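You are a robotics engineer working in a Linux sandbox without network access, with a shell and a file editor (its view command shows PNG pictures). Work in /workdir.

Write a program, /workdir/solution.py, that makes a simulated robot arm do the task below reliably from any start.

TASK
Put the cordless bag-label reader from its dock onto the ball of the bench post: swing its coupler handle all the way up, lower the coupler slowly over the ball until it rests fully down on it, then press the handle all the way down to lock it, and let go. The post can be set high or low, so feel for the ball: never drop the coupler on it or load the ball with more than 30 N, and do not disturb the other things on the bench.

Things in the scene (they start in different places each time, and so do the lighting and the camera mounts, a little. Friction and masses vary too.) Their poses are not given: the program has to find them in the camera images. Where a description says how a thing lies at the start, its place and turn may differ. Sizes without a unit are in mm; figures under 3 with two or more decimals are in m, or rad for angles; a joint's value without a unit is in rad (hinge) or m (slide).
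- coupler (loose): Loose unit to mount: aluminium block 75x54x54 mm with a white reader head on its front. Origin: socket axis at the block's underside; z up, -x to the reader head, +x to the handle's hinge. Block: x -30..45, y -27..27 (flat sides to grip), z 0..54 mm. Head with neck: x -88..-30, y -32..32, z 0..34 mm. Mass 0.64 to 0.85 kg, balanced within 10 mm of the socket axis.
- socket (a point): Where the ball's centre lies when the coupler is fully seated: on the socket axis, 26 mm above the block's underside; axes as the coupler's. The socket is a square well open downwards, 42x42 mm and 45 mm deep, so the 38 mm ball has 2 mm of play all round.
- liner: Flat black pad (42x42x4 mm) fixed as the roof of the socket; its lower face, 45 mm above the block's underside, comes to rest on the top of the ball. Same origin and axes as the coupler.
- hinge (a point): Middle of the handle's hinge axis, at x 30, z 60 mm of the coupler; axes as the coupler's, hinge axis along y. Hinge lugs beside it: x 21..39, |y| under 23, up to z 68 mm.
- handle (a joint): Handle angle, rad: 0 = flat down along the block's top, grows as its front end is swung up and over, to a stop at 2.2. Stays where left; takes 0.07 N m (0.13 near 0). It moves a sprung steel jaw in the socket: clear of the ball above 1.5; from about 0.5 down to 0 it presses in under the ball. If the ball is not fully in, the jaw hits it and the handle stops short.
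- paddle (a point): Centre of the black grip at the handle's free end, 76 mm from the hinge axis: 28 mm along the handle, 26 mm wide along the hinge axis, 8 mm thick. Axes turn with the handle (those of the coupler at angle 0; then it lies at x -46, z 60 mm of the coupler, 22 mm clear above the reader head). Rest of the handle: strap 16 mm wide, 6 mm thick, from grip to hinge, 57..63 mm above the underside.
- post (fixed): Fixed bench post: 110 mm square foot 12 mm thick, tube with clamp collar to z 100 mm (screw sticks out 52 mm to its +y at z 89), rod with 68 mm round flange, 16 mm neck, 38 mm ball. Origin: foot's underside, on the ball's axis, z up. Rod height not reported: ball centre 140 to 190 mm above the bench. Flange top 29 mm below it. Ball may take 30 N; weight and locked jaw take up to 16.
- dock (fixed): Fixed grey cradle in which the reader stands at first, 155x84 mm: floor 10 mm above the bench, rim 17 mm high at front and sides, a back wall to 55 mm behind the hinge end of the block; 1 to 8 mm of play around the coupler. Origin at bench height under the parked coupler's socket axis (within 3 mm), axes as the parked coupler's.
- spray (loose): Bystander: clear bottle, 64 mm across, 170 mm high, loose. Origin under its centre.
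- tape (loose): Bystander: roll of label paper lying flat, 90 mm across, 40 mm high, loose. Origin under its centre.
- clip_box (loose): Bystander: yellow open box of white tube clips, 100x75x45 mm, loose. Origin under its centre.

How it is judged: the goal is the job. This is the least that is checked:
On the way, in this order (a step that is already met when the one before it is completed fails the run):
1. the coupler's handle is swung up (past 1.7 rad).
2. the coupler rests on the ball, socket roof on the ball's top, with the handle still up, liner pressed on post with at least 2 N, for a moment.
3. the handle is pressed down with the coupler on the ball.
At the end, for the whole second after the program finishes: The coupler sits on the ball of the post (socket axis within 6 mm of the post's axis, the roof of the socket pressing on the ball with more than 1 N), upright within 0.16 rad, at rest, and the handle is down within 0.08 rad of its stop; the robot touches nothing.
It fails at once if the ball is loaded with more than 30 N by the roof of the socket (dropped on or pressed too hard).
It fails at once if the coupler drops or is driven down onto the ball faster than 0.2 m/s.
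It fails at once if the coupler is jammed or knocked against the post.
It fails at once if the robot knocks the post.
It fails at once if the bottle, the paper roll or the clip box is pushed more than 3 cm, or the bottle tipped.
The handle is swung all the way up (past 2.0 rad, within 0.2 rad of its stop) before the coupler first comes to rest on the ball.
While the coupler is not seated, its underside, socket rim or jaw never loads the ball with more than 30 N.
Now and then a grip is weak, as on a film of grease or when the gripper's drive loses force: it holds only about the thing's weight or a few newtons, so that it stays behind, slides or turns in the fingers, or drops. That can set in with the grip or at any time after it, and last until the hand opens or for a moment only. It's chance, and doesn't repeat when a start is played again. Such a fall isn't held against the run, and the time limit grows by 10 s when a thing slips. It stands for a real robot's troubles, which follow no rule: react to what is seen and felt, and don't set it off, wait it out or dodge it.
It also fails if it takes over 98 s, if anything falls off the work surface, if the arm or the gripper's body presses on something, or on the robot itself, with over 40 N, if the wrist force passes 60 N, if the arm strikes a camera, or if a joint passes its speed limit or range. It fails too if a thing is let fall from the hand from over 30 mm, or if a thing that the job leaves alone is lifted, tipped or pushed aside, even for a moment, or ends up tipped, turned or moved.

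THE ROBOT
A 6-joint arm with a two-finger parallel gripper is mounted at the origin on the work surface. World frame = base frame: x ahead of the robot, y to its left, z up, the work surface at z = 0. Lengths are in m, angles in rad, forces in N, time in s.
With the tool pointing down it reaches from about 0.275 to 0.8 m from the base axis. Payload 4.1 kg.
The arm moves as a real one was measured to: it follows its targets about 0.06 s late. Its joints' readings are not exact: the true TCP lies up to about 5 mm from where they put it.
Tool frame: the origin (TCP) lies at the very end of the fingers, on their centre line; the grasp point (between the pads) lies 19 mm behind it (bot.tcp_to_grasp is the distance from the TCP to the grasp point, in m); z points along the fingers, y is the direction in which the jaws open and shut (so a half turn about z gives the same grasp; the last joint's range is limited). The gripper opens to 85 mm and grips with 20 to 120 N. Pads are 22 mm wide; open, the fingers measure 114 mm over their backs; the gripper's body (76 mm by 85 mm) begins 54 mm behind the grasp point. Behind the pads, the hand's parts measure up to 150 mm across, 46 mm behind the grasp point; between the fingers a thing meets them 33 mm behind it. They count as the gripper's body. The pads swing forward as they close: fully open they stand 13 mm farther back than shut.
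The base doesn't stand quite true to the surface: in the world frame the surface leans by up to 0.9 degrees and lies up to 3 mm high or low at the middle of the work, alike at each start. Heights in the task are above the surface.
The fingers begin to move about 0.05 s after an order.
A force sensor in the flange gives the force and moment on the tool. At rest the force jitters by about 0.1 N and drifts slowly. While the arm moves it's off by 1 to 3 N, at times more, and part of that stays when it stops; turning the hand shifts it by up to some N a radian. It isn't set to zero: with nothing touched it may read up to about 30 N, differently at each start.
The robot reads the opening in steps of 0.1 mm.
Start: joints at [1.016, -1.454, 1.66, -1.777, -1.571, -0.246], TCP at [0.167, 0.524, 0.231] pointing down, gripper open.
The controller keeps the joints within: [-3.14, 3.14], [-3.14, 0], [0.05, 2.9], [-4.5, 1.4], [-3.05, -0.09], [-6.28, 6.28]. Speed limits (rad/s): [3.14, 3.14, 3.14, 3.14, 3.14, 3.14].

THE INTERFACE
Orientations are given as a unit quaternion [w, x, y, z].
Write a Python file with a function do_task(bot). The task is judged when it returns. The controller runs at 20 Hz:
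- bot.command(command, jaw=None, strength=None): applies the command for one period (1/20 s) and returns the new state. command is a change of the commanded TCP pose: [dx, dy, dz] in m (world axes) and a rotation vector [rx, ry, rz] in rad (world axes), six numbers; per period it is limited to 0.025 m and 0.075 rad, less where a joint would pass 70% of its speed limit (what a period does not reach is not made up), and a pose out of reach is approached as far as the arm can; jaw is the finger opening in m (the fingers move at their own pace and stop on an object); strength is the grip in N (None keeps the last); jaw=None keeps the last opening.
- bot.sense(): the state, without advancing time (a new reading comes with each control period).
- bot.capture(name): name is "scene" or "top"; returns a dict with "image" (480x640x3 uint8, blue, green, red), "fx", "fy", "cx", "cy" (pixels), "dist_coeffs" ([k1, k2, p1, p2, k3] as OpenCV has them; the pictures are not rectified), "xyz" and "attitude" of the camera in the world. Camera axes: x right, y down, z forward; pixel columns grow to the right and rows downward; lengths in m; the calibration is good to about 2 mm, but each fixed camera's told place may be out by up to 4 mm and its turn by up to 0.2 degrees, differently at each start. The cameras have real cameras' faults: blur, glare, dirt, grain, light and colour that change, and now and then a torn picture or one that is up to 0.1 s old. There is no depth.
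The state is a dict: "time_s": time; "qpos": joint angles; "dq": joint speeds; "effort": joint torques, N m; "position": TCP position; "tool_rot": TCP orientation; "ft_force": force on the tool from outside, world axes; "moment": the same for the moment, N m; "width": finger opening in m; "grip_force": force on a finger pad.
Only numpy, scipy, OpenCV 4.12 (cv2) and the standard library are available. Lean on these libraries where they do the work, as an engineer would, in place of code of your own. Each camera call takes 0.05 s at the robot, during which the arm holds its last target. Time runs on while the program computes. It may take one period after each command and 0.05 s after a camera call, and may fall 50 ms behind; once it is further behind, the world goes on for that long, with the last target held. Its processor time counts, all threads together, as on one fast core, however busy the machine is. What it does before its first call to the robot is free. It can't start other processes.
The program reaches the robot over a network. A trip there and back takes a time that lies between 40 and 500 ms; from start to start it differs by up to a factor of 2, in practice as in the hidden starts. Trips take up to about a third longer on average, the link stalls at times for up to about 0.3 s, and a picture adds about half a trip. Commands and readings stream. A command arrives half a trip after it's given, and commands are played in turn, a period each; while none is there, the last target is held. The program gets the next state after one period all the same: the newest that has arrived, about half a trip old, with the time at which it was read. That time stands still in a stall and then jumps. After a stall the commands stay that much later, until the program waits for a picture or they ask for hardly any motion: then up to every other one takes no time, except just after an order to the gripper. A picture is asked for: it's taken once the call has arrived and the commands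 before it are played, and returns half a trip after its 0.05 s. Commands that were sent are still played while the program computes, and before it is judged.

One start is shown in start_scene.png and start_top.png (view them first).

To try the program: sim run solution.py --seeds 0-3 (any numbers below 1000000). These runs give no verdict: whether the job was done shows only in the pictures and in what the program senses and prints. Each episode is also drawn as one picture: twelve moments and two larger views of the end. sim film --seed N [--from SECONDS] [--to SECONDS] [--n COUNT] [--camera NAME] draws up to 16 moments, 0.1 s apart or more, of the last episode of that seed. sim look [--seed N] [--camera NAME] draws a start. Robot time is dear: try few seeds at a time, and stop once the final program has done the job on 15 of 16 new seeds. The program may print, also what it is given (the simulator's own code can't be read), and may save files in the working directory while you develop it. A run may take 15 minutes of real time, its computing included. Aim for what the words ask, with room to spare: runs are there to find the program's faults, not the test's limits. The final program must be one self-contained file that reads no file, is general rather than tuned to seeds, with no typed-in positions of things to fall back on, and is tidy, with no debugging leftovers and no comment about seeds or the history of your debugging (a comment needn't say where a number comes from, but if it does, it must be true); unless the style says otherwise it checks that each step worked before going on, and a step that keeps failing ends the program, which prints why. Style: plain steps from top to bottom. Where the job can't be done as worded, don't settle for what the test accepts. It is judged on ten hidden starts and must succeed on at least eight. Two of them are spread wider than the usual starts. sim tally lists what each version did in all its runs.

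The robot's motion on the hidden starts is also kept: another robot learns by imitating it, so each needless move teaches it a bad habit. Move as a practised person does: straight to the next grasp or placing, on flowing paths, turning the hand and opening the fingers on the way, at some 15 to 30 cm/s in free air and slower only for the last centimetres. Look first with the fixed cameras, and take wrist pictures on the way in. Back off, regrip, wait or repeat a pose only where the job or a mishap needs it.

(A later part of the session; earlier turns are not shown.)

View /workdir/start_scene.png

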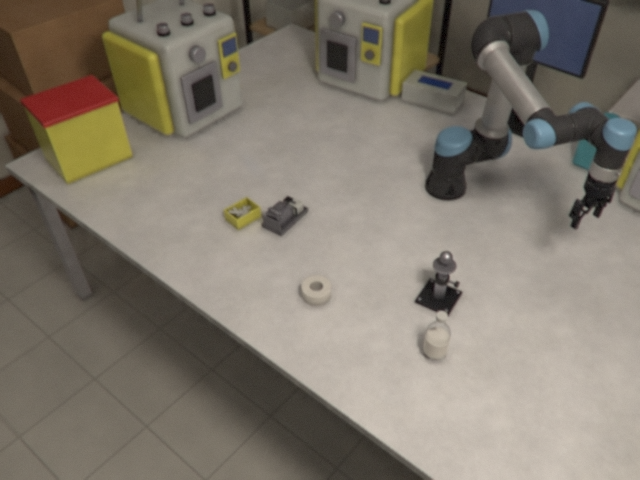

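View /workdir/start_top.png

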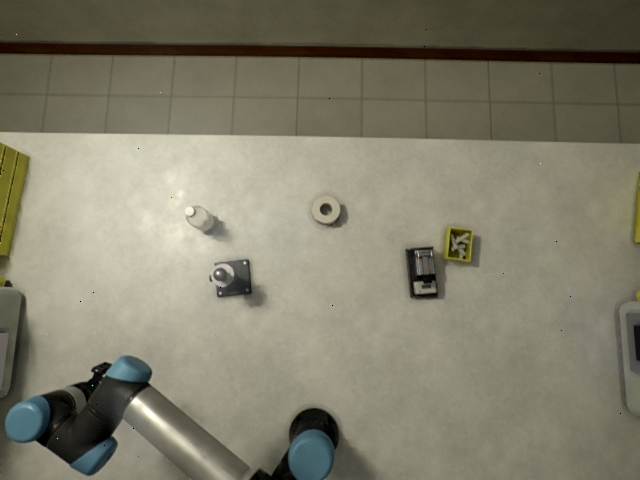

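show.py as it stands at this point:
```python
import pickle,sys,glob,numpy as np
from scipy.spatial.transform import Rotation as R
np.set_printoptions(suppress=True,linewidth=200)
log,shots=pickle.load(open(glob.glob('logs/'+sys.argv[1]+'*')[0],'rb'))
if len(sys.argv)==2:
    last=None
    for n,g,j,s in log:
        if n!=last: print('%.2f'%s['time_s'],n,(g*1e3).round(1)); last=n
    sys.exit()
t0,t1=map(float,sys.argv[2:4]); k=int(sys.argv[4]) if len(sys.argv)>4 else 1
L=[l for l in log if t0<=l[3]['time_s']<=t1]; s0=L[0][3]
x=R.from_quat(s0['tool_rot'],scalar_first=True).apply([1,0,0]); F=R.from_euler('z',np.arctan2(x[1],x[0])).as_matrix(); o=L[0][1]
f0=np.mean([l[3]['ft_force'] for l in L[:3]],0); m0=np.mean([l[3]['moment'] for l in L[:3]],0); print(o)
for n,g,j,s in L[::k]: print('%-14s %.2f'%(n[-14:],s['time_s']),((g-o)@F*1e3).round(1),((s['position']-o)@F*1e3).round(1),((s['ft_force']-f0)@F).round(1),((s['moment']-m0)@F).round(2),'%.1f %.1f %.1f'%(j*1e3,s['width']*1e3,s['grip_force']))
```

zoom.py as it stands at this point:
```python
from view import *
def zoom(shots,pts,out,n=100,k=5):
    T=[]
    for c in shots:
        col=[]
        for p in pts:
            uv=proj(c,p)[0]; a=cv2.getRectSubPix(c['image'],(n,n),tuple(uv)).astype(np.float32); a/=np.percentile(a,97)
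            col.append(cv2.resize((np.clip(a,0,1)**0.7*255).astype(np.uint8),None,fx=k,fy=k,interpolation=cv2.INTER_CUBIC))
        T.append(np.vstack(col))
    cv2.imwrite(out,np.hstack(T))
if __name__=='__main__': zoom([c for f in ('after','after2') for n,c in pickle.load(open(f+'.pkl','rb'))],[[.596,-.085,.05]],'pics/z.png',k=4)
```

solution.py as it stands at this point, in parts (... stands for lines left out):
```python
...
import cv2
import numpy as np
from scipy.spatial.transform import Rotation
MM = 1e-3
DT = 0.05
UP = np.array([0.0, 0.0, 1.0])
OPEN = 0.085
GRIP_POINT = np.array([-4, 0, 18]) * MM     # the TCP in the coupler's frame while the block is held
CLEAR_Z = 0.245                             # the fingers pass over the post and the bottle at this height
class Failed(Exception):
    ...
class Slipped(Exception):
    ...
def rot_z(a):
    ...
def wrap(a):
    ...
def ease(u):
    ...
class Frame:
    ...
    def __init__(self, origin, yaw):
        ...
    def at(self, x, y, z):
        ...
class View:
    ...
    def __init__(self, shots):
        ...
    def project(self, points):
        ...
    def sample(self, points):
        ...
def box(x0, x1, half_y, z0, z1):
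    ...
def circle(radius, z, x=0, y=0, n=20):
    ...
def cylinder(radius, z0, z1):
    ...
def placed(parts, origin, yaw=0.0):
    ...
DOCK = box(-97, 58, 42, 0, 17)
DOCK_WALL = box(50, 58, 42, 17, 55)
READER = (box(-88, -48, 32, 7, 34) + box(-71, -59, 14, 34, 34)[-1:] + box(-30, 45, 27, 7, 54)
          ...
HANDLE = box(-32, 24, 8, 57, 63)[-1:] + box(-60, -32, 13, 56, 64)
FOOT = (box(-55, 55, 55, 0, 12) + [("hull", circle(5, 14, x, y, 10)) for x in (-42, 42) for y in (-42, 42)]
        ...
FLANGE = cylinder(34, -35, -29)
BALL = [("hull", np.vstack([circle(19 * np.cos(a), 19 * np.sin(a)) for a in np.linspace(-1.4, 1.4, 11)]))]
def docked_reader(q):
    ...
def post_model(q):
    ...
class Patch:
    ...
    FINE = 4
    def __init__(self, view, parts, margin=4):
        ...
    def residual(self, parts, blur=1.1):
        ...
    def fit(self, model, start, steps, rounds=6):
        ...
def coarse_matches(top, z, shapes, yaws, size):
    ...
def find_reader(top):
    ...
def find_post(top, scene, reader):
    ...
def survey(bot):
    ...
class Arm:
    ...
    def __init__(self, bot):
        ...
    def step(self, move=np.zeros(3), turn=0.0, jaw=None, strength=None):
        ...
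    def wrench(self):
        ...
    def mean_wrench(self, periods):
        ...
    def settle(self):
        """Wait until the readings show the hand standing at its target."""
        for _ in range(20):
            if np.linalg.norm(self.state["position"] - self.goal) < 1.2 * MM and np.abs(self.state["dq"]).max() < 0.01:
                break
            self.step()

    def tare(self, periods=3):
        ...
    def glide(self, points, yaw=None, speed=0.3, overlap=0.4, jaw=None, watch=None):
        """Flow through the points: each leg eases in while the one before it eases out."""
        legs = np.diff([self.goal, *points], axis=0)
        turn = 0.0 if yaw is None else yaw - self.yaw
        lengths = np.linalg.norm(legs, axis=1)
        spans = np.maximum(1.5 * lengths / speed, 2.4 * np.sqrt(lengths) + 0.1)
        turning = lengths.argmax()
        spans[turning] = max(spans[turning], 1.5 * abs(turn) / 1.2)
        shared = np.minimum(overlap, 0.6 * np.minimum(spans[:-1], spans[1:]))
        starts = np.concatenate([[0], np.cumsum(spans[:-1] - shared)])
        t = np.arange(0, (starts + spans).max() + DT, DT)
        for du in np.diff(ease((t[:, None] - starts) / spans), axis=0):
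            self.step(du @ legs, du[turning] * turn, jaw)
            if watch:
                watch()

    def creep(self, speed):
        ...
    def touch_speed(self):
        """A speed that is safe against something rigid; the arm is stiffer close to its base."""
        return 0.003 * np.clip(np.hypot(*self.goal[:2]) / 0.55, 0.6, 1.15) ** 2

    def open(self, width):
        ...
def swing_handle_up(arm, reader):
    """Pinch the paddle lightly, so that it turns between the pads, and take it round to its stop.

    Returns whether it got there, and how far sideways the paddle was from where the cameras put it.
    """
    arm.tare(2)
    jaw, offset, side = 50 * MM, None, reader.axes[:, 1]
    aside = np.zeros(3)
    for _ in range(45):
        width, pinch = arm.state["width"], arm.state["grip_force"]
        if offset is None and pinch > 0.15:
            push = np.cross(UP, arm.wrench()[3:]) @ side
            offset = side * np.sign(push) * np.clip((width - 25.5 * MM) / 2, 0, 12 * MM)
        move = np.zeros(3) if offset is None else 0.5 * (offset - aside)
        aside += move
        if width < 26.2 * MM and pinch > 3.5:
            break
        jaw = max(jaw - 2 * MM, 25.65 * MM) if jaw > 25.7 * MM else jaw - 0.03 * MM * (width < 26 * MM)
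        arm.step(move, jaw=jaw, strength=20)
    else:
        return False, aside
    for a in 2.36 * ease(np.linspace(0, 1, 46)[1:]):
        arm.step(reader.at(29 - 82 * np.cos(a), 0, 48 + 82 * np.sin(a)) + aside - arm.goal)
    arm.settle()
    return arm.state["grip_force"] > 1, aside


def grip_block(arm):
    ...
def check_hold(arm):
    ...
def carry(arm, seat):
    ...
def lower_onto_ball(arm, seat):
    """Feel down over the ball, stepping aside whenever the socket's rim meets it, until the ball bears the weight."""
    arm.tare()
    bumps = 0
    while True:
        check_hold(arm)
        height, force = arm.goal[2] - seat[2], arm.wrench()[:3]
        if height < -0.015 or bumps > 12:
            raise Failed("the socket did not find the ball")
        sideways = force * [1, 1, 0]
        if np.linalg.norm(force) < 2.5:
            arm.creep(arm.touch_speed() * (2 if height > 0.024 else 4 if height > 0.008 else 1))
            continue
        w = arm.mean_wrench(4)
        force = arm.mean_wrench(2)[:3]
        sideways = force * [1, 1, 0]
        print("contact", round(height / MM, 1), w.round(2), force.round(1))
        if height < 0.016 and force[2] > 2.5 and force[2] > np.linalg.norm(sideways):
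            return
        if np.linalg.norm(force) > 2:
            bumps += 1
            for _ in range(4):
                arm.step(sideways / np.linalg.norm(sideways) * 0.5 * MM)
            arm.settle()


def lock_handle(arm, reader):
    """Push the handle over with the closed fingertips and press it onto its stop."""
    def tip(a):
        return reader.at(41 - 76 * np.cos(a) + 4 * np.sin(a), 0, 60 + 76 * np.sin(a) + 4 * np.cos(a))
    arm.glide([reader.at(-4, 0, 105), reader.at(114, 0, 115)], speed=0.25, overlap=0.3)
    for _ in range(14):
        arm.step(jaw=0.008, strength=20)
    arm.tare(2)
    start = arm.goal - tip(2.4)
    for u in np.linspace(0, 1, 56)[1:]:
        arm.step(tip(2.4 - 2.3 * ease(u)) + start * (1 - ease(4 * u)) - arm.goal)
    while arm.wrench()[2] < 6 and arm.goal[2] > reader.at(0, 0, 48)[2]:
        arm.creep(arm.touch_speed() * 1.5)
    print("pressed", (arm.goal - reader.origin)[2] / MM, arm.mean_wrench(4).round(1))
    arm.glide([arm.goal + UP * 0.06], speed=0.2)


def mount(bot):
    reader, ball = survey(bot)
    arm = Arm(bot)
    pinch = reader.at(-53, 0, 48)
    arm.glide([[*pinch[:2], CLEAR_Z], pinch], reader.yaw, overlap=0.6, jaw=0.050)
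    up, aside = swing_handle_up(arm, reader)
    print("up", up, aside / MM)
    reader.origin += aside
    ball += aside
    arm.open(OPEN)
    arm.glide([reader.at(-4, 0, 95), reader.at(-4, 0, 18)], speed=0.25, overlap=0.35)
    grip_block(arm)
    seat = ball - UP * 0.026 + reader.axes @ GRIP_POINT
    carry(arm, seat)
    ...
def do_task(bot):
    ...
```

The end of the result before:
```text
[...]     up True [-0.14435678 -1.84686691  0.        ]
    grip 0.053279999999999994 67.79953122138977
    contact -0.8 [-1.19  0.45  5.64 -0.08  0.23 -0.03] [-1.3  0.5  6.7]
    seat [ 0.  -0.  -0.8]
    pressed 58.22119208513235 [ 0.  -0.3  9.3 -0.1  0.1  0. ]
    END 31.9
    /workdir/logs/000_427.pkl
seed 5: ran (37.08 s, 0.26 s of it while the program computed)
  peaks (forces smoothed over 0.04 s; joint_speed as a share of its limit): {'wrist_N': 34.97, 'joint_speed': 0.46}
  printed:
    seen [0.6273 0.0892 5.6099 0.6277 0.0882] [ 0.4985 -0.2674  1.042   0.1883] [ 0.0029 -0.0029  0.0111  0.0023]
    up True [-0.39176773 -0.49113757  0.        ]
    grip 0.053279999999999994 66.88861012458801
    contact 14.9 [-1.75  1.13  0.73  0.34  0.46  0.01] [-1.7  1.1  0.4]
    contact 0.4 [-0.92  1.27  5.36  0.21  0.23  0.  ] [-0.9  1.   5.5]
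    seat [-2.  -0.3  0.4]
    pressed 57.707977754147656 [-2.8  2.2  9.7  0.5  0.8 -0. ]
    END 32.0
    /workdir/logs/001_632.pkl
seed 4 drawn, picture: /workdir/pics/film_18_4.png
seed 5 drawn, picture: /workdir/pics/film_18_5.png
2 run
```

```bash
cd /workdir; python3 show.py 001; python3 show.py 001 5 10 2; python3 show.py 001 22 32 2;  cat > endz.py <<'E'
from zoom import *
import glob
rows=[]
for a in sys.argv[1:]:
    log,shots=pickle.load(open(glob.glob('logs/'+a+'*')[0],'rb'))
    g=[l[1] for l in log if 'lower' in l[0] or 'carry' in l[0]][-1]
    zoom([s[2] for s in shots[-2:]],[g],'pics/z.png',n=100,k=3); im=cv2.imread('pics/z.png'); cv2.putText(im,a,(5,20),0,.7,(0,0,255),2); rows.append(im)
while len(rows)%3: rows.append(rows[0]*0)
cv2.imwrite('pics/z.png',np.vstack([np.hstack(rows[i:i+3]) for i in range(0,len(rows),3)]))
E
python3 endz.py 000 001
```

View /workdir/pics/z.png

```text
0.88 glide [167.5 523.6 231.3]
4.33 swing_handle_up/tare/settle [586.9 121.2  58. ]
4.57 swing_handle_up/tare/mean_wrench [586.9 121.2  58. ]
4.67 swing_handle_up [586.9 121.2  58. ]
7.72 swing_handle_up/settle [696.1  33.3 115.8]
8.72 open [696.1  33.3 115.8]
8.93 glide [695.4  33.9 115.6]
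10.18 grip_block/tare/settle [624.8  90.2  28. ]
10.38 grip_block/tare/mean_wrench [624.8  90.2  28. ]
10.47 grip_block [624.8  90.2  28. ]
10.88 carry/glide [624.8  90.2  29.1]
13.62 lower_onto_ball/tare/settle [ 496.  -266.5  231.6]
13.78 lower_onto_ball/tare/mean_wrench [ 496.  -266.5  231.6]
13.93 lower_onto_ball/creep [ 496.  -266.5  231.3]
18.68 lower_onto_ball/mean_wrench [ 496.  -266.5  197.5]
18.97 lower_onto_ball [ 495.6 -266.2  197.5]
19.18 lower_onto_ball/settle [ 494.3 -265.4  197.5]
19.32 lower_onto_ball/creep [ 494.3 -265.4  196.9]
22.27 lower_onto_ball/mean_wrench [ 494.3 -265.4  183. ]
22.57 open [ 494.3 -265.4  183. ]
22.77 lock_handle/glide [ 494.3 -265.4  183.9]
24.23 lock_handle [ 586.5 -339.   280. ]
24.93 lock_handle/tare/mean_wrench [ 586.5 -339.   280. ]
25.02 lock_handle [ 586.3 -338.8  280. ]
27.77 lock_handle/creep [ 470.7 -246.6  236.5]
31.12 lock_handle/mean_wrench [ 470.7 -246.6  222.7]
31.32 lock_handle/glide [ 470.7 -246.6  223.6]
32.02 glide [ 470.7 -246.6  283.5]
34.48 settle [199.9 450.1 312.7]
[0.58690879 0.12123646 0.0580012 ]
wing_handle_up 5.03 [0. 0. 0.] [-0. -0. -0.] [-0.1  0.1 -0. ] [-0.01 -0.   -0.01] 34.0 38.8 0.0
wing_handle_up 5.12 [0. 0. 0.] [-0. -0. -0.] [ 0.1 -0.   0. ] [ 0.02 -0.01  0.02] 30.0 34.8 0.0
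wing_handle_up 5.22 [0. 0. 0.] [-0. -0. -0.] [-0.1  0.   0.1] [-0.01 -0.01  0.03] 26.0 30.8 0.0
wing_handle_up 5.33 [0. 0. 0.] [-0.  -0.1 -0. ] [-0.7 -2.6  1.5] [-0.66  0.21 -0.01] 25.6 26.9 0.9
wing_handle_up 5.42 [ 0.  -0.5  0. ] [ 0.  -0.1  0. ] [-0.4 -1.6  1.2] [-0.41  0.12 -0.01] 25.6 25.8 5.0
wing_handle_up 5.53 [ 0.  -0.6  1.1] [ 0.  -0.3  0. ] [ 0.4  1.3 -0.6] [ 0.32 -0.07  0.02] 25.6 25.8 5.4
wing_handle_up 5.62 [ 0.1 -0.6  4.3] [-0.1 -0.6  0.6] [ 0.7  1.  -2.2] [ 0.28 -0.14  0.06] 25.6 25.8 5.4
wing_handle_up 5.72 [ 0.5 -0.6  9.4] [-0.  -0.6  3. ] [ 0.3  1.7 -2.4] [ 0.23 -0.06  0.03] 25.6 25.8 5.4
wing_handle_up 5.83 [ 1.6 -0.6 16.1] [ 0.3 -0.7  7.5] [ 0.3  0.3 -1.6] [ 0.19 -0.04  0.02] 25.6 25.8 5.4
wing_handle_up 5.92 [ 3.6 -0.6 24.1] [ 1.1 -0.7 13.7] [-0.1  0.2 -2.8] [ 0.16 -0.03  0.04] 25.6 25.8 5.4
wing_handle_up 6.03 [ 6.9 -0.6 33. ] [ 2.8 -0.6 21.4] [-0.4  0.4 -3.1] [0.17 0.04 0.03] 25.6 25.8 5.4
wing_handle_up 6.12 [11.8 -0.6 42.4] [ 5.7 -0.6 30.1] [-0.9  1.1 -3.1] [0.18 0.09 0.02] 25.6 25.8 5.5
wing_handle_up 6.22 [18.4 -0.6 51.7] [10.  -0.6 39.4] [-1.2  0.4 -2.7] [0.19 0.2  0.02] 25.6 25.8 5.6
wing_handle_up 6.33 [26.7 -0.6 60.6] [16.1 -0.6 48.8] [-2.5  0.2 -2.2] [0.18 0.33 0.04] 25.6 25.8 5.7
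wing_handle_up 6.42 [36.6 -0.6 68.3] [23.8 -0.5 57.8] [-1.8  1.1 -2.9] [0.2  0.45 0.01] 25.6 25.8 5.9
wing_handle_up 6.53 [47.8 -0.6 74.5] [33.3 -0.5 66. ] [-1.7  0.4 -2.3] [0.12 0.58 0.04] 25.6 25.8 6.0
wing_handle_up 6.62 [59.9 -0.6 79. ] [44.1 -0.5 72.7] [-2.5  1.3 -0.4] [0.04 0.65 0.03] 25.6 25.8 6.0
wing_handle_up 6.72 [72.4 -0.6 81.4] [56.  -0.5 77.8] [-2.7 -1.3  1.8] [-0.02  0.68  0.01] 25.6 25.8 6.1
wing_handle_up 6.83 [84.7 -0.6 82. ] [68.5 -0.5 81. ] [-3.  -0.8  1.1] [-0.12  0.68  0.05] 25.6 25.8 6.2
wing_handle_up 6.92 [96.5 -0.6 80.7] [81.  -0.5 82.2] [-2.8 -0.8  2.5] [-0.21  0.61  0.04] 25.6 25.8 6.4
wing_handle_up 7.03 [107.2  -0.6  78. ] [93.1 -0.5 81.6] [-1.  -0.6  3.8] [-0.32  0.44  0.04] 25.6 25.8 6.6
wing_handle_up 7.12 [116.6  -0.6  74.4] [104.2  -0.5  79.5] [-1.1 -2.2  5.4] [-0.36  0.24  0.03] 25.6 25.8 6.9
wing_handle_up 7.22 [124.4  -0.6  70.2] [114.2  -0.6  76.1] [-0.1 -1.5  5.6] [-0.38  0.08  0.04] 25.6 25.8 7.2
wing_handle_up 7.33 [130.7  -0.6  66. ] [122.6  -0.6  72.1] [ 0.3 -1.5  6.2] [-0.42 -0.11  0.05] 25.6 25.8 7.5
wing_handle_up 7.42 [135.3  -0.6  62.3] [129.4  -0.7  67.9] [ 1.2 -2.   5.8] [-0.4  -0.24  0.07] 25.6 25.8 7.7
wing_handle_up 7.53 [138.4  -0.6  59.5] [134.6  -0.7  64. ] [ 1.4 -1.9  5.7] [-0.41 -0.41  0.05] 25.6 25.8 7.8
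wing_handle_up 7.62 [140.   -0.6  58. ] [138.3  -0.6  61.3] [ 0.8 -2.4 12. ] [-0.63 -0.14  0.08] 25.6 25.8 8.5
ndle_up/settle 7.72 [140.2  -0.6  57.8] [140.4  -0.4  59.9] [-0.3 -1.9 14.8] [-0.51  0.11  0.11] 25.6 25.8 9.0
ndle_up/settle 7.82 [140.2  -0.6  57.8] [141.   -0.4  59.5] [-0.9 -1.8 14.9] [-0.53  0.2   0.08] 25.6 25.8 9.1
ndle_up/settle 7.92 [140.2  -0.6  57.8] [141.   -0.4  59.5] [-0.8 -1.9 14.5] [-0.55  0.18  0.11] 25.6 25.8 9.0
ndle_up/settle 8.03 [140.2  -0.6  57.8] [141.   -0.4  59.5] [-0.6 -1.4 14.5] [-0.54  0.17  0.09] 25.6 25.8 9.0
ndle_up/settle 8.12 [140.2  -0.6  57.8] [141.   -0.4  59.5] [-0.6 -1.9 14.2] [-0.55  0.17  0.11] 25.6 25.8 9.0
ndle_up/settle 8.22 [140.2  -0.6  57.8] [141.   -0.4  59.5] [-0.7 -1.9 14.3] [-0.55  0.18  0.09] 25.6 25.8 9.0
ndle_up/settle 8.32 [140.2  -0.6  57.8] [141.   -0.4  59.5] [-1.  -1.9 14.6] [-0.54  0.17  0.1 ] 25.6 25.8 9.0
ndle_up/settle 8.43 [140.2  -0.6  57.8] [141.   -0.4  59.5] [-0.7 -1.7 13.8] [-0.56  0.15  0.1 ] 25.6 25.8 9.0
ndle_up/settle 8.53 [140.2  -0.6  57.8] [141.   -0.4  59.5] [-0.7 -1.8 14.4] [-0.53  0.16  0.1 ] 25.6 25.8 9.0
ndle_up/settle 8.62 [140.2  -0.6  57.8] [141.   -0.4  59.5] [-0.9 -1.7 14.2] [-0.53  0.17  0.09] 25.6 25.8 9.0
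open           8.72 [140.2  -0.6  57.8] [141.   -0.4  59.5] [-0.8 -1.7 14.1] [-0.55  0.14  0.08] 85.0 25.8 9.0
open           8.82 [140.2  -0.6  57.8] [140.9  -0.4  59.4] [-0.8 -0.4  0.8] [-0.09  0.05  0.04] 85.0 27.1 0.0
glide          8.93 [139.2  -0.6  57.6] [140.2  -0.6  57.9] [-0.1 -0.5 -0.5] [-0.05 -0.01  0.02] 85.0 41.4 0.0
glide          9.03 [132.3  -0.6  56.8] [139.8  -0.6  57.7] [ 0.  -0.3 -0.2] [-0.03 -0.06  0.04] 85.0 56.4 0.0
glide          9.12 [120.3  -0.6  55.4] [134.9  -0.7  57.1] [-0.3  0.7  0.3] [ 0.02 -0.1   0.  ] 85.0 70.7 0.0
glide          9.22 [105.   -0.6  53.6] [124.3  -0.7  55.8] [ 0.1  0.2 -1.1] [-0.02 -0.06  0.01] 85.0 83.8 0.0
glide          9.32 [88.6 -0.6 51.7] [109.9  -0.7  54.1] [0.4 1.4 0.4] [-0.03 -0.07  0.02] 85.0 85.0 0.0
glide          9.43 [72.9 -0.6 47.9] [93.6 -0.6 52.2] [-0.9 -0.2 -1. ] [-0.03 -0.01  0.02] 85.0 85.0 0.0
glide          9.53 [59.8 -0.6 38.3] [77.6 -0.5 49.5] [ 0.1 -0.6 -0.5] [-0.05 -0.03 -0.02] 85.0 85.0 0.0
glide          9.62 [51.2 -0.6 24.9] [63.6 -0.5 41.8] [-0.2  0.3  0.2] [-0.02  0.04  0.  ] 85.0 85.0 0.0
glide          9.72 [49.  -0.6 10.1] [53.4 -0.5 29.4] [ 0.2  0.9 -0.2] [-0.04  0.07  0.02] 85.0 85.0 0.0
glide          9.82 [49.  -0.6 -4.8] [49.1 -0.5 14.7] [-1.2 -0.8 -0.2] [-0.03  0.08  0.02] 85.0 85.0 0.0
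glide          9.93 [ 49.   -0.6 -17.8] [48.9 -0.6 -0.3] [-0.5  0.7 -0.1] [-0.02 -0.02  0.  ] 85.0 85.0 0.0
[ 0.49428653 -0.26543398  0.18359828]
nto_ball/creep 22.02 [0. 0. 0.] [-0.5  0.  -0.4] [-0.  -0.1  0.1] [ 0.   -0.01 -0.03] 40.0 53.1 65.0
nto_ball/creep 22.12 [ 0.   0.  -0.3] [-0.5  0.  -0.7] [-0.2 -0.1 -0.3] [0.01 0.01 0.01] 40.0 53.1 65.0
nto_ball/creep 22.23 [ 0.   0.  -0.6] [-0.4  0.  -0.9] [-0.8  0.1  2.5] [0.01 0.18 0.  ] 40.0 53.1 65.1
ll/mean_wrench 22.32 [ 0.   0.  -0.6] [-0.3  0.  -1. ] [-1.5  0.2  5.3] [0.03 0.35 0.  ] 40.0 53.1 65.3
ll/mean_wrench 22.43 [ 0.   0.  -0.6] [-0.3  0.  -1. ] [-1.7  0.3  5.5] [ 0.02  0.31 -0.  ] 40.0 53.1 65.4
ll/mean_wrench 22.52 [ 0.   0.  -0.6] [-0.3  0.  -1. ] [-1.5  0.1  5.3] [0.01 0.3  0.  ] 40.0 53.1 65.4
open           22.62 [ 0.   0.  -0.6] [-0.3  0.  -1. ] [-1.3  0.1  5.1] [0.02 0.32 0.  ] 85.0 53.1 65.4
open           22.73 [ 0.   0.  -0.6] [-0.1 -0.  -0.9] [-0.3  0.2  8.6] [ 0.01 -0.06  0.  ] 85.0 60.2 0.0
k_handle/glide 22.82 [0. 0. 3.] [-0.  -0.  -0.6] [-0.2  0.3  8. ] [ 0.02 -0.05 -0.  ] 85.0 74.3 0.0
k_handle/glide 22.93 [ 0.   0.  12.7] [-0.2 -0.   0.9] [-0.4 -0.6  7.1] [-0.03 -0.08  0.01] 85.0 84.8 0.0
k_handle/glide 23.02 [ 0.   0.  26.5] [-0.2 -0.   8.3] [-0.1 -0.2  7.7] [-0.02 -0.08  0.02] 85.0 85.0 0.0
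k_handle/glide 23.12 [ 0.   0.  42.2] [-0.1 -0.  20.7] [-0.4 -0.6  7. ] [-0.04 -0.06  0.01] 85.0 85.0 0.0
k_handle/glide 23.23 [ 0.   0.  58.1] [-0. -0. 36.] [-0.6 -0.5  8.3] [-0.02 -0.07  0.01] 85.0 85.0 0.0
k_handle/glide 23.32 [ 3.3  0.  72.3] [ 0.  -0.  52.1] [-0.8 -0.5  7.2] [-0.03 -0.06  0.04] 85.0 85.0 0.0
k_handle/glide 23.43 [13.1  0.  83.2] [ 1.5  0.1 67.2] [ 0.  -0.   7.4] [-0.03 -0.    0.02] 85.0 85.0 0.0
k_handle/glide 23.52 [27.8  0.  88.7] [ 8.1  0.1 78.8] [-2.3  0.3  8.5] [0.   0.02 0.01] 85.0 85.0 0.0
k_handle/glide 23.62 [45.6  0.  90.2] [21.9  0.  87.6] [-2.4 -1.7  8.2] [-0.01  0.02  0.04] 85.0 85.0 0.0
k_handle/glide 23.73 [64.6  0.  91.8] [38.6  0.  90. ] [-1.4 -1.2  6.8] [-0.01 -0.05  0.02] 85.0 85.0 0.0
k_handle/glide 23.82 [83.   0.  93.4] [57.2  0.  91.4] [-0.6  0.1  6.5] [-0.03 -0.08 -0.  ] 85.0 85.0 0.0
k_handle/glide 23.93 [99.2  0.  94.8] [76.1 -0.  92.9] [-1.3 -0.5  7. ] [-0.05 -0.07  0.03] 85.0 85.0 0.0
k_handle/glide 24.02 [111.3   0.   95.8] [93.3 -0.  94.2] [-0.4 -1.7  8.6] [ 0.01 -0.1   0.03] 85.0 85.0 0.0
k_handle/glide 24.12 [117.5   0.   96.3] [107.1  -0.   95.3] [ 0.9 -1.4  7.6] [-0.03 -0.13  0.02] 85.0 85.0 0.0
lock_handle    24.23 [118.    0.   96.4] [115.8  -0.1  96. ] [-0.6 -0.3  7.3] [-0.   -0.12  0.01] 8.0 85.0 0.0
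lock_handle    24.32 [118.    0.   96.4] [118.1  -0.1  96.1] [-0.2 -0.1  7.6] [-0.02 -0.1   0.04] 8.0 84.5 0.0
lock_handle    24.43 [118.    0.   96.4] [118.   -0.   96.3] [-0.7 -0.1  7.8] [-0.01 -0.04  0.04] 8.0 71.6 0.0
lock_handle    24.52 [118.    0.   96.4] [118.   -0.   96.3] [-0.6 -0.7  7.5] [-0.03 -0.06  0.04] 8.0 58.6 0.0
lock_handle    24.62 [118.    0.   96.4] [118.   -0.   96.4] [-0.5 -0.4  7.6] [-0.04 -0.05  0.03] 8.0 42.2 0.0
lock_handle    24.73 [118.    0.   96.4] [118.   -0.   96.4] [-0.3 -0.7  7.5] [-0.02 -0.05  0.03] 8.0 26.3 0.0
lock_handle    24.82 [118.    0.   96.4] [118.   -0.   96.4] [-0.6 -0.2  7.5] [-0.04 -0.06  0.03] 8.0 10.5 0.0
re/mean_wrench 24.93 [118.    0.   96.4] [118.   -0.   96.4] [-0.7 -0.1  7.3] [-0.03 -0.06  0.03] 8.0 8.0 0.0
lock_handle    25.02 [117.7   0.   96.4] [118.   -0.   96.4] [-0.7 -0.4  7.5] [-0.02 -0.05  0.02] 8.0 8.0 0.0
lock_handle    25.12 [115.3   0.   96.7] [117.9  -0.   96.4] [-0.1 -0.4  8. ] [-0.02 -0.06  0.01] 8.0 8.0 0.0
lock_handle    25.23 [111.    0.   97.5] [116.3  -0.1  96.4] [ 0.2 -0.4  7.4] [-0.02 -0.1   0.01] 8.0 8.0 0.0
lock_handle    25.32 [105.4   0.   98.7] [112.8  -0.   97. ] [-0.3 -0.   7.6] [-0.   -0.07  0.03] 8.0 8.0 0.0
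lock_handle    25.43 [ 98.9   0.  100.6] [107.9  -0.1  98.3] [ 6.1  0.1 12.6] [-0.08 -1.69  0.02] 8.0 8.0 3.9
lock_handle    25.52 [ 92.1   0.  103. ] [102.6  -0.2 101.1] [13.4 -0.3 21.3] [-0.09 -3.63  0.02] 8.0 8.0 9.7
lock_handle    25.62 [ 85.4   0.  106. ] [ 96.8  -0.3 104.7] [18.7 -0.6 32.3] [-0.07 -5.02  0.02] 8.0 8.0 15.2
lock_handle    25.73 [ 78.9   0.  109.5] [ 90.3  -0.3 108.5] [19.1  0.5 37.7] [-0.09 -5.07  0.  ] 8.0 8.0 17.3
lock_handle    25.82 [ 71.7   0.  112.6] [ 83.6  -0.3 112.1] [15.9 -0.6 38.1] [-0.08 -4.15  0.02] 8.0 8.0 16.2
lock_handle    25.93 [ 63.7   0.  115.2] [ 76.2  -0.3 114.8] [ 9.8 -0.6 34.6] [-0.25 -2.7   0.03] 8.0 8.0 13.1
lock_handle    26.02 [ 55.    0.  116.8] [ 67.3  -0.1 116. ] [-0.1 -0.5  7.9] [ 0.01 -0.07  0.01] 8.0 8.0 0.0
lock_handle    26.12 [ 45.9   0.  117.5] [ 58.4  -0.  116.4] [-0.5 -0.5  8.1] [ 0.   -0.12 -0.03] 8.0 8.0 0.0
lock_handle    26.23 [ 36.5   0.  117. ] [ 49.5  -0.  117.4] [ 0.4 -0.1  8.7] [-0.04 -0.24 -0.  ] 8.0 8.0 0.3
lock_handle    26.32 [ 27.1   0.  115.4] [ 40.2  -0.1 117.4] [ 0.8 -0.5  8.8] [-0.18 -0.33  0.02] 8.0 8.0 0.5
lock_handle    26.43 [ 18.    0.  112.5] [ 30.8  -0.1 116.2] [ 1.5 -0.2  7.3] [-0.1  -0.33  0.01] 8.0 8.0 0.5
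lock_handle    26.52 [  9.4   0.  108.6] [ 21.6  -0.1 113.8] [0.6 0.2 8. ] [-0.06 -0.23 -0.  ] 8.0 8.0 0.4
lock_handle    26.62 [  1.5   0.  103.8] [ 12.8  -0.1 110.4] [ 0.3 -0.3  7.9] [-0.09 -0.23  0.04] 8.0 8.0 0.4
lock_handle    26.73 [-5.6 -0.  98.2] [  4.5  -0.  105.9] [ 0.2 -1.6  9.2] [-0.08 -0.14  0.01] 8.0 8.0 0.4
lock_handle    26.82 [-11.7  -0.   92.1] [ -2.9  -0.  100.6] [ 0.  -1.4  9.6] [-0.08 -0.07  0.  ] 8.0 8.0 0.4
lock_handle    26.93 [-16.8  -0.   85.8] [-9.4 -0.  94.7] [-0.5  0.2  9.7] [-0.05 -0.02  0.01] 8.0 8.0 0.4
lock_handle    27.02 [-20.9  -0.   79.4] [-14.9  -0.   88.4] [0.2 0.2 8.8] [-0.05 -0.01 -0.01] 8.0 8.0 0.4
lock_handle    27.12 [-24.1  -0.   73.3] [-19.4  -0.   82. ] [ 0.  -0.4  9.6] [-0.05  0.02 -0.02] 8.0 8.0 0.4
lock_handle    27.23 [-26.4  -0.   67.7] [-22.9  -0.   75.7] [-1.2  0.   9.9] [-0.09  0.09  0.02] 8.0 8.0 0.4
lock_handle    27.32 [-28.   -0.   62.7] [-25.6  -0.   69.9] [-0.9  0.2  9. ] [-0.07  0.09  0.02] 8.0 8.0 0.4
lock_handle    27.43 [-29.1  -0.   58.6] [-27.5  -0.   64.6] [-1.   0.2  8.6] [-0.05  0.13 -0.  ] 8.0 8.0 0.4
lock_handle    27.52 [-29.8  -0.   55.5] [-28.8  -0.   60.2] [-1.4 -0.2  9.2] [-0.07  0.17  0.04] 8.0 8.0 0.4
lock_handle    27.62 [-30.1  -0.   53.6] [-29.6  -0.   56.7] [-0.8 -0.6  9.1] [-0.09  0.15  0.04] 8.0 8.0 0.4
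lock_handle    27.73 [-30.2  -0.   52.9] [-30.1  -0.   54.3] [-1.1 -0.1  8.8] [-0.09  0.13 -0.01] 8.0 8.0 0.4
k_handle/creep 27.82 [-30.2  -0.   52.7] [-30.3  -0.   53.1] [-1.1 -0.5  8.6] [-0.1   0.15  0.01] 8.0 8.0 0.4
k_handle/creep 27.93 [-30.2  -0.   52.3] [-30.3  -0.   52.9] [-1.  -0.3  8.9] [-0.13  0.16  0.02] 8.0 8.0 0.5
k_handle/creep 28.02 [-30.2  -0.   51.9] [-30.3  -0.   52.5] [-1.  -0.7  9.2] [-0.1   0.21  0.01] 8.0 8.0 0.5
k_handle/creep 28.12 [-30.2  -0.   51.5] [-30.3  -0.   52.1] [-1.6 -0.8  9.1] [-0.11  0.2   0.02] 8.0 8.0 0.5
k_handle/creep 28.23 [-30.2  -0.   51.1] [-30.3  -0.   51.7] [-1.2 -0.3  9.1] [-0.09  0.22  0.01] 8.0 8.0 0.5
k_handle/creep 28.32 [-30.2  -0.   50.6] [-30.3  -0.   51.3] [-1.2 -0.3  8.7] [-0.09  0.21  0.02] 8.0 8.0 0.5
k_handle/creep 28.42 [-30.2  -0.   50.2] [-30.3  -0.   50.9] [-1.4 -0.5  9.2] [-0.08  0.21  0.01] 8.0 8.0 0.5
k_handle/creep 28.52 [-30.2  -0.   49.8] [-30.3  -0.   50.4] [-1.3 -0.6  9.2] [-0.08  0.24  0.01] 8.0 8.0 0.5
k_handle/creep 28.62 [-30.2  -0.   49.4] [-30.3  -0.   50. ] [-1.6 -0.6  9.2] [-0.06  0.23  0.03] 8.0 8.0 0.5
k_handle/creep 28.73 [-30.2  -0.   49. ] [-30.3  -0.   49.6] [-1.5 -0.4  9.6] [-0.06  0.24  0.02] 8.0 8.0 0.5
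k_handle/creep 28.82 [-30.2  -0.   48.5] [-30.3  -0.   49.2] [-1.4 -0.5  9.1] [-0.08  0.25  0.02] 8.0 8.0 0.5
k_handle/creep 28.92 [-30.2  -0.   48.1] [-30.3  -0.   48.8] [-1.5 -0.7  9.4] [-0.06  0.27  0.02] 8.0 8.0 0.5
k_handle/creep 29.02 [-30.2  -0.   47.7] [-30.3  -0.   48.3] [-1.8 -0.4  9. ] [-0.09  0.25  0.03] 8.0 8.0 0.5
k_handle/creep 29.12 [-30.2  -0.   47.3] [-30.3  -0.   47.9] [-1.7 -0.2  9. ] [-0.08  0.27  0.01] 8.0 8.0 0.5
k_handle/creep 29.23 [-30.2  -0.   46.9] [-30.3  -0.   47.5] [-1.5 -0.2  9.2] [-0.06  0.27 -0.01] 8.0 8.0 0.5
k_handle/creep 29.32 [-30.2  -0.   46.4] [-30.3  -0.   47.1] [-1.6 -0.3  9.5] [-0.07  0.29 -0.01] 8.0 8.0 0.5
k_handle/creep 29.43 [-30.2  -0.   46. ] [-30.3  -0.   46.6] [-1.6 -0.7  9. ] [-0.09  0.3  -0.  ] 8.0 8.0 0.6
k_handle/creep 29.52 [-30.2  -0.   45.6] [-30.3  -0.   46.2] [-1.2 -0.5  9.1] [-0.1   0.24  0.01] 8.0 8.0 0.6
k_handle/creep 29.62 [-30.2  -0.   45.2] [-30.3  -0.   45.8] [-1.8 -0.8  9.4] [-0.1   0.25  0.03] 8.0 8.0 0.6
k_handle/creep 29.73 [-30.2  -0.   44.8] [-30.3  -0.   45.4] [-1.5 -1.4  9.5] [-0.11  0.27  0.02] 8.0 8.0 0.6
k_handle/creep 29.82 [-30.2  -0.   44.3] [-30.3  -0.   45. ] [-2.  -1.3  9.5] [-0.08  0.29  0.03] 8.0 8.0 0.6
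k_handle/creep 29.93 [-30.2  -0.   43.9] [-30.3  -0.   44.5] [-1.9 -1.4 10. ] [-0.11  0.28  0.04] 8.0 8.0 0.6
k_handle/creep 30.02 [-30.2  -0.   43.5] [-30.3  -0.   44.2] [-1.5 -1.   9.6] [-0.08  0.27  0.03] 8.0 8.0 0.6
k_handle/creep 30.12 [-30.2  -0.   43.1] [-30.3  -0.   43.7] [-1.7 -0.5  9.2] [-0.07  0.29  0.  ] 8.0 8.0 0.6
k_handle/creep 30.23 [-30.2  -0.   42.7] [-30.3  -0.   43.3] [-1.1 -0.4  9.8] [-0.07  0.15 -0.01] 8.0 8.0 0.6
k_handle/creep 30.32 [-30.2  -0.   42.2] [-30.2  -0.   42.9] [-1.2 -0.2  9.4] [-0.04  0.16  0.01] 8.0 8.0 0.6
k_handle/creep 30.43 [-30.2  -0.   41.8] [-30.2  -0.   42.5] [-1.1 -0.   9.5] [-0.03  0.14 -0.01] 8.0 8.0 0.6
k_handle/creep 30.52 [-30.2  -0.   41.4] [-30.2  -0.   42.1] [-0.6  0.1  9.4] [-0.02  0.13 -0.01] 8.0 8.0 0.6
k_handle/creep 30.62 [-30.2  -0.   41. ] [-30.2  -0.   41.6] [-1.  -0.   9.5] [-0.05  0.14  0.01] 8.0 8.0 0.6
k_handle/creep 30.73 [-30.2  -0.   40.6] [-30.2  -0.   41.2] [-0.7 -0.   9.3] [-0.03  0.1   0.01] 8.0 8.0 0.6
k_handle/creep 30.82 [-30.2  -0.   40.1] [-30.2  -0.   40.8] [-0.8 -0.5  9.7] [-0.06  0.08 -0.  ] 8.0 8.0 0.6
k_handle/creep 30.93 [-30.2  -0.   39.7] [-30.2  -0.   40.4] [-1.1 -0.5  9.9] [-0.06  0.1   0.01] 8.0 8.0 0.9
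k_handle/creep 31.02 [-30.2  -0.   39.3] [-30.2  -0.   40.1] [-1.6 -0.  12.8] [-0.08  0.42 -0.01] 8.0 8.0 2.4
le/mean_wrench 31.12 [-30.2  -0.   39.1] [-30.1  -0.   39.9] [-3.7 -0.3 15.7] [-0.11  0.75  0.  ] 8.0 8.0 3.9
le/mean_wrench 31.23 [-30.2  -0.   39.1] [-30.1  -0.   39.7] [-4.3 -0.3 17.9] [-0.12  1.02 -0.  ] 8.0 8.0 5.0
k_handle/glide 31.32 [-30.2  -0.   40. ] [-30.1  -0.   39.8] [-4.4 -0.5 17.4] [-0.11  0.99  0.01] 8.0 8.0 4.8
k_handle/glide 31.43 [-30.2  -0.   46.4] [-30.2  -0.   40. ] [-3.  -0.4 13.6] [-0.11  0.6  -0.  ] 8.0 8.0 2.8
k_handle/glide 31.52 [-30.2  -0.   57.1] [-30.4   0.   43.4] [ 0.3 -0.8  8.1] [-0.03 -0.06  0.01] 8.0 8.0 0.0
k_handle/glide 31.62 [-30.2  -0.   69.9] [-30.3  -0.   52.6] [-0.  -0.7  7.1] [-0.02 -0.07  0.01] 8.0 8.0 0.0
k_handle/glide 31.73 [-30.2  -0.   82.5] [-30.3  -0.   64.8] [ 0.5 -0.1  6.5] [-0.03 -0.09  0.03] 8.0 8.0 0.0
k_handle/glide 31.82 [-30.2  -0.   92.8] [-30.2  -0.   77.8] [-0.4  0.5  8.2] [-0.01 -0.07  0.  ] 8.0 8.0 0.0
k_handle/glide 31.93 [-30.2  -0.   98.6] [-30.2  -0.   89.2] [-0.3  0.4  8. ] [-0.02 -0.06  0.04] 8.0 8.0 0.0
```

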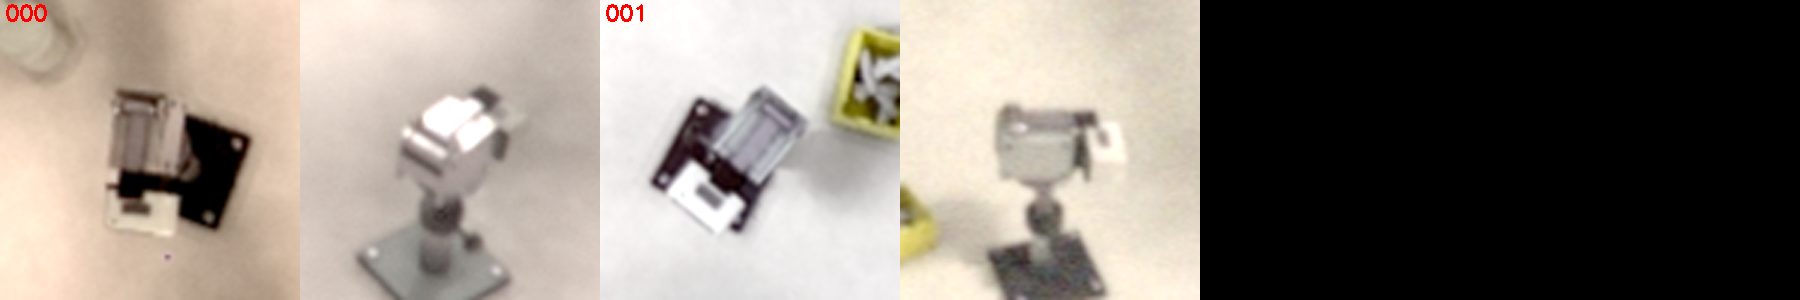

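```bash
cd /workdir; python3 - <<'E'
s=open('solution.py').read()
a=s.index('def lock_handle'); b=s.index('def mount')
s=s[:a]+'''def lock_handle(arm, reader):
    """Push the handle over with the closed fingertips and press it onto its stop."""
    def tip(a):
        # Behind the top, the fingers rise faster than the paddle's end, which would otherwise wedge against them.
        behind = ease((a - 0.8) / 0.8)
        radius = 76 + 6 * behind
        return reader.at(41 - behind - radius * np.cos(a), 0, 60 - 6 * behind + radius * np.sin(a))

    def close_on_the_way():
        x, _, z = (arm.goal - reader.origin) @ reader.axes / MM
        return 0.008 if x > 108 else 0.064 if z > 85 else OPEN

    arm.glide([reader.at(-4, 0, 108), reader.at(118, 0, 97)], speed=0.25, overlap=0.35, jaw=close_on_the_way)
    for _ in range(3):
        arm.step(strength=20)
    start = arm.goal - tip(2.62)
    arm.tare(2)
    for u in np.linspace(0, 1, 52)[1:]:
        arm.step(tip(2.62 - 2.56 * ease(u)) + start * (1 - ease(6 * u)) - arm.goal)
    while arm.wrench()[2] < 6 and arm.goal[2] > reader.at(0, 0, 48)[2]:
        arm.creep(arm.touch_speed())
    print("pressed", (arm.goal - reader.origin)[2] / MM, arm.mean_wrench(4).round(1))
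    arm.glide([arm.goal + UP * 0.06], speed=0.2)


'''+s[b:]
s=s.replace("du[turning] * turn, jaw)","du[turning] * turn, jaw() if callable(jaw) else jaw)")
s=s.replace("< 1.2 * MM and np.abs(self.state[\"dq\"]).max() < 0.01","< 3 * MM and np.abs(self.state[\"dq\"]).max() < 0.008")
s=s.replace("return 0.003 * np","return 0.004 * np").replace("(2 if height > 0.024 else 4 if height > 0.008 else 1)","(1.7 if height > 0.026 else 3.5 if height > 0.008 else 1)")
s=s.replace("2.36 * ease","2.42 * ease")
open('solution.py','w').write(s)
E
cat > summ.py <<'E'
import pickle,sys,glob,numpy as np
np.set_printoptions(suppress=True,linewidth=200)
for f in sorted(glob.glob('logs/*'))[int(sys.argv[1]):]:
    log,_=pickle.load(open(f,'rb')); out=[]; seg=[]
    for l in log:
        n=l[0].split('/')[0]
        if not seg or seg[-1][0]!=n: seg.append((n,[]))
        seg[-1][1].append(l[3])
    f0=log[0][3]['ft_force']
    print(f[5:8],' '.join('%s@%.1f:%.0f'%(n[:6],L[0]['time_s'],max(np.linalg.norm(s['ft_force']-f0) for s in L)) for n,L in seg))
E
cat solution.py wrap.py > x.py; sim run x.py --seeds 0-3 | grep -v drawn; sim run x.py --seeds 6-7 | grep -v drawn; python3 summ.py 0
```

```text
seed 0: ran (36.32 s, 0.3 s of it while the program computed)
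  peaks (forces smoothed over 0.04 s; joint_speed as a share of its limit): {'wrist_N': 11.38, 'joint_speed': 0.27}
  printed:
    seen [ 0.5602 -0.2309  0.2506  0.5628 -0.2361] [0.5728 0.1202 0.9004 0.1691] [-0.0081  0.0002 -0.0036 -0.0206]
    up True [ 1.06032189 -4.14257921  0.        ]
    grip 0.053279999999999994 67.82241225242615
    contact 10.2 [ 4.72  1.41  3.05  0.36 -1.4   0.  ] [6.4 1.7 2.2]
    contact 5.6 [ 2.62  1.    0.82  0.18 -0.63  0.01] [2.7 1.1 0.7]
    contact -8.1 [-1.26 -0.11  6.71 -0.02  0.36 -0.  ] [-1.3 -0.2  7.1]
    seat [ 4.   0.3 -8.1]
    pressed 59.984555252458506 [-0.1  0.9 10.   0.1  0.1  0. ]
    END 31.6
    /workdir/logs/005_679.pkl
seed 1: ran (30.3 s, 0.15 s of it while the program computed)
  peaks (forces smoothed over 0.04 s; joint_speed as a share of its limit): {'wrist_N': 14.59, 'joint_speed': 0.39}
  printed:
    seen [0.5483 0.1419 6.1307 0.5519 0.1403] [ 0.6009 -0.1567  0.9542  0.2031] [ 0.0093 -0.0025 -0.0073 -0.0247]
    up True [-1.4235142  -9.26267538  0.        ]
    grip 0.053132 68.34953427314758
    contact 33.8 [-5.48  1.    3.1   0.25  1.6   0.01] [-5.8  1.2  2.8]
    contact 1.8 [-5.22  1.61  7.46  0.39  1.24  0.01] [-5.6  1.5  8.2]
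    seat [-2.   0.1  1.8]
    pressed 58.139140603571306 [0.3 0.9 9.2 0.1 0.  0. ]
    END 25.2
    /workdir/logs/002_760.pkl
seed 2: ran (32.62 s, 0.29 s of it while the program computed)
  peaks (forces smoothed over 0.04 s; joint_speed as a share of its limit): {'wrist_N': 12.13, 'joint_speed': 0.26}
  printed:
    seen [ 0.4997 -0.0642  6.128   0.5018 -0.0675] [0.6123 0.1975 1.0106 0.1786] [ 0.0011  0.0101  0.0007 -0.0082]
    up True [-1.31027137 -8.37786885  0.        ]
    grip 0.053279999999999994 66.89064145088196
    contact 37.3 [ 1.1   3.86  2.83  1.14 -0.18  0.02] [1.1 4.6 2.8]
    contact 33.7 [ 0.73  3.79  1.77  0.94 -0.14  0.01] [0.8 3.9 2.1]
    contact 21.0 [ 1.89 -0.06  1.32 -0.08 -0.49  0.02] [ 2.1 -0.3  0.3]
    contact 3.1 [-2.58 -0.43  8.04 -0.13  0.67  0.02] [-2.6 -0.6  8.8]
    seat [2.2 4.  3.1]
    pressed 57.96447754261441 [-2.2  1.1  9.8  0.4  0.5 -0. ]
    END 27.7
    /workdir/logs/004_451.pkl
seed 3: ran (30.42 s, 0.14 s of it while the program computed)
  peaks (forces smoothed over 0.04 s; joint_speed as a share of its limit): {'wrist_N': 16.36, 'joint_speed': 0.39}
  printed:
    seen [0.4771 0.0594 5.8941 0.4725 0.0592] [ 0.6224 -0.2645  0.1635  0.1682] [0.0049 0.0034 0.006  0.0046]
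    up True [-0.20429026 -0.49824466  0.        ]
    grip 0.053279999999999994 64.97416019439697
    contact -3.2 [-1.18  1.    7.71  0.23  0.4  -0.01] [-1.3  0.9  8.3]
    seat [-0.   0.  -3.2]
    pressed 58.81527973536768 [-1.7  1.2 10.3  0.2  0.6  0. ]
    END 25.1
    /workdir/logs/003_720.pkl
4 run
seed 6: ran (14.57 s, 0.28 s of it while the program computed)
  peaks (forces smoothed over 0.04 s; joint_speed as a share of its limit): {'wrist_N': 16.2, 'joint_speed': 0.26}
  printed:
    seen [ 0.5519 -0.19    0.0824  0.5558 -0.1907] [0.5408 0.1787 0.2561 0.1957] [ 0.0059 -0.0001 -0.0014 -0.0101]
    up True [ 0.09438125 -1.14235776  0.        ]
    grip 0.053279999999999994 67.55239963531494
    Stopped: Slipped()
    END 11.4
    /workdir/logs/007_687.pkl
seed 7: ran (34.22 s, 0.28 s of it while the program computed)
  peaks (forces smoothed over 0.04 s; joint_speed as a share of its limit): {'wrist_N': 14.6, 'joint_speed': 0.42}
  printed:
    seen [0.5609 0.1471 6.1187 0.5555 0.1488] [ 0.4619 -0.1075  1.0562  0.1622] [-0.004   0.0042 -0.0155  0.0003]
    up True [-0.18771135 -1.13077562  0.        ]
    grip 0.053132 67.0604395866394
    contact 1.4 [-2.21  0.76  6.97  0.16  0.31  0.  ] [-2.1  0.5  7.5]
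    seat [-0.   0.   1.4]
    pressed 58.60531342369391 [-0.4  0.3  7.6  0.1  0.1  0. ]
    END 29.4
    /workdir/logs/006_977.pkl
2 run
000 glide@1.1:9 swing_@5.2:16 open@9.8:14 glide@10.0:8 grip_b@11.3:10 carry@12.1:13 lower_@14.8:12 open@22.9:8 lock_h@23.2:18 glide@32.0:8 settle@33.7:7
001 glide@0.9:10 swing_@4.3:17 open@8.7:16 glide@8.9:8 grip_b@10.2:10 carry@10.9:13 lower_@13.6:12 open@22.6:8 lock_h@22.8:40 glide@32.0:10 settle@34.5:8
002 glide@0.8:11 swing_@3.9:17 open@7.4:18 glide@7.6:11 grip_b@8.9:29 carry@9.7:14 lower_@12.1:16 open@18.3:16 lock_h@18.6:14 glide@25.3:18 settle@27.6:11
003 glide@0.8:5 swing_@4.0:17 open@7.3:17 glide@7.6:4 grip_b@8.9:5 carry@9.6:13 lower_@12.2:9 open@18.5:3 lock_h@18.7:11 glide@25.1:6 settle@27.8:5
004 glide@1.2:5 swing_@4.9:13 open@8.5:11 glide@8.7:5 grip_b@10.0:4 carry@10.8:10 lower_@13.1:9 open@20.6:7 lock_h@20.9:12 glide@27.7:6 settle@29.6:5
005 glide@1.1:12 swing_@5.8:16 open@9.3:16 glide@9.6:12 grip_b@10.9:11 carry@11.6:16 lower_@14.1:16 open@24.1:11 lock_h@24.6:14 glide@31.6:13 settle@33.6:11
006 glide@0.9:6 swing_@4.0:16 open@7.6:16 glide@7.8:6 grip_b@9.1:5 carry@9.7:11 lower_@11.9:10 open@21.4:5 lock_h@21.6:9 glide@29.4:7 settle@31.6:5
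007 glide@0.9:9 swing_@5.4:19 open@8.9:18 glide@9.1:8 grip_b@10.4:7 carry@11.1:11 @11.5:9
```

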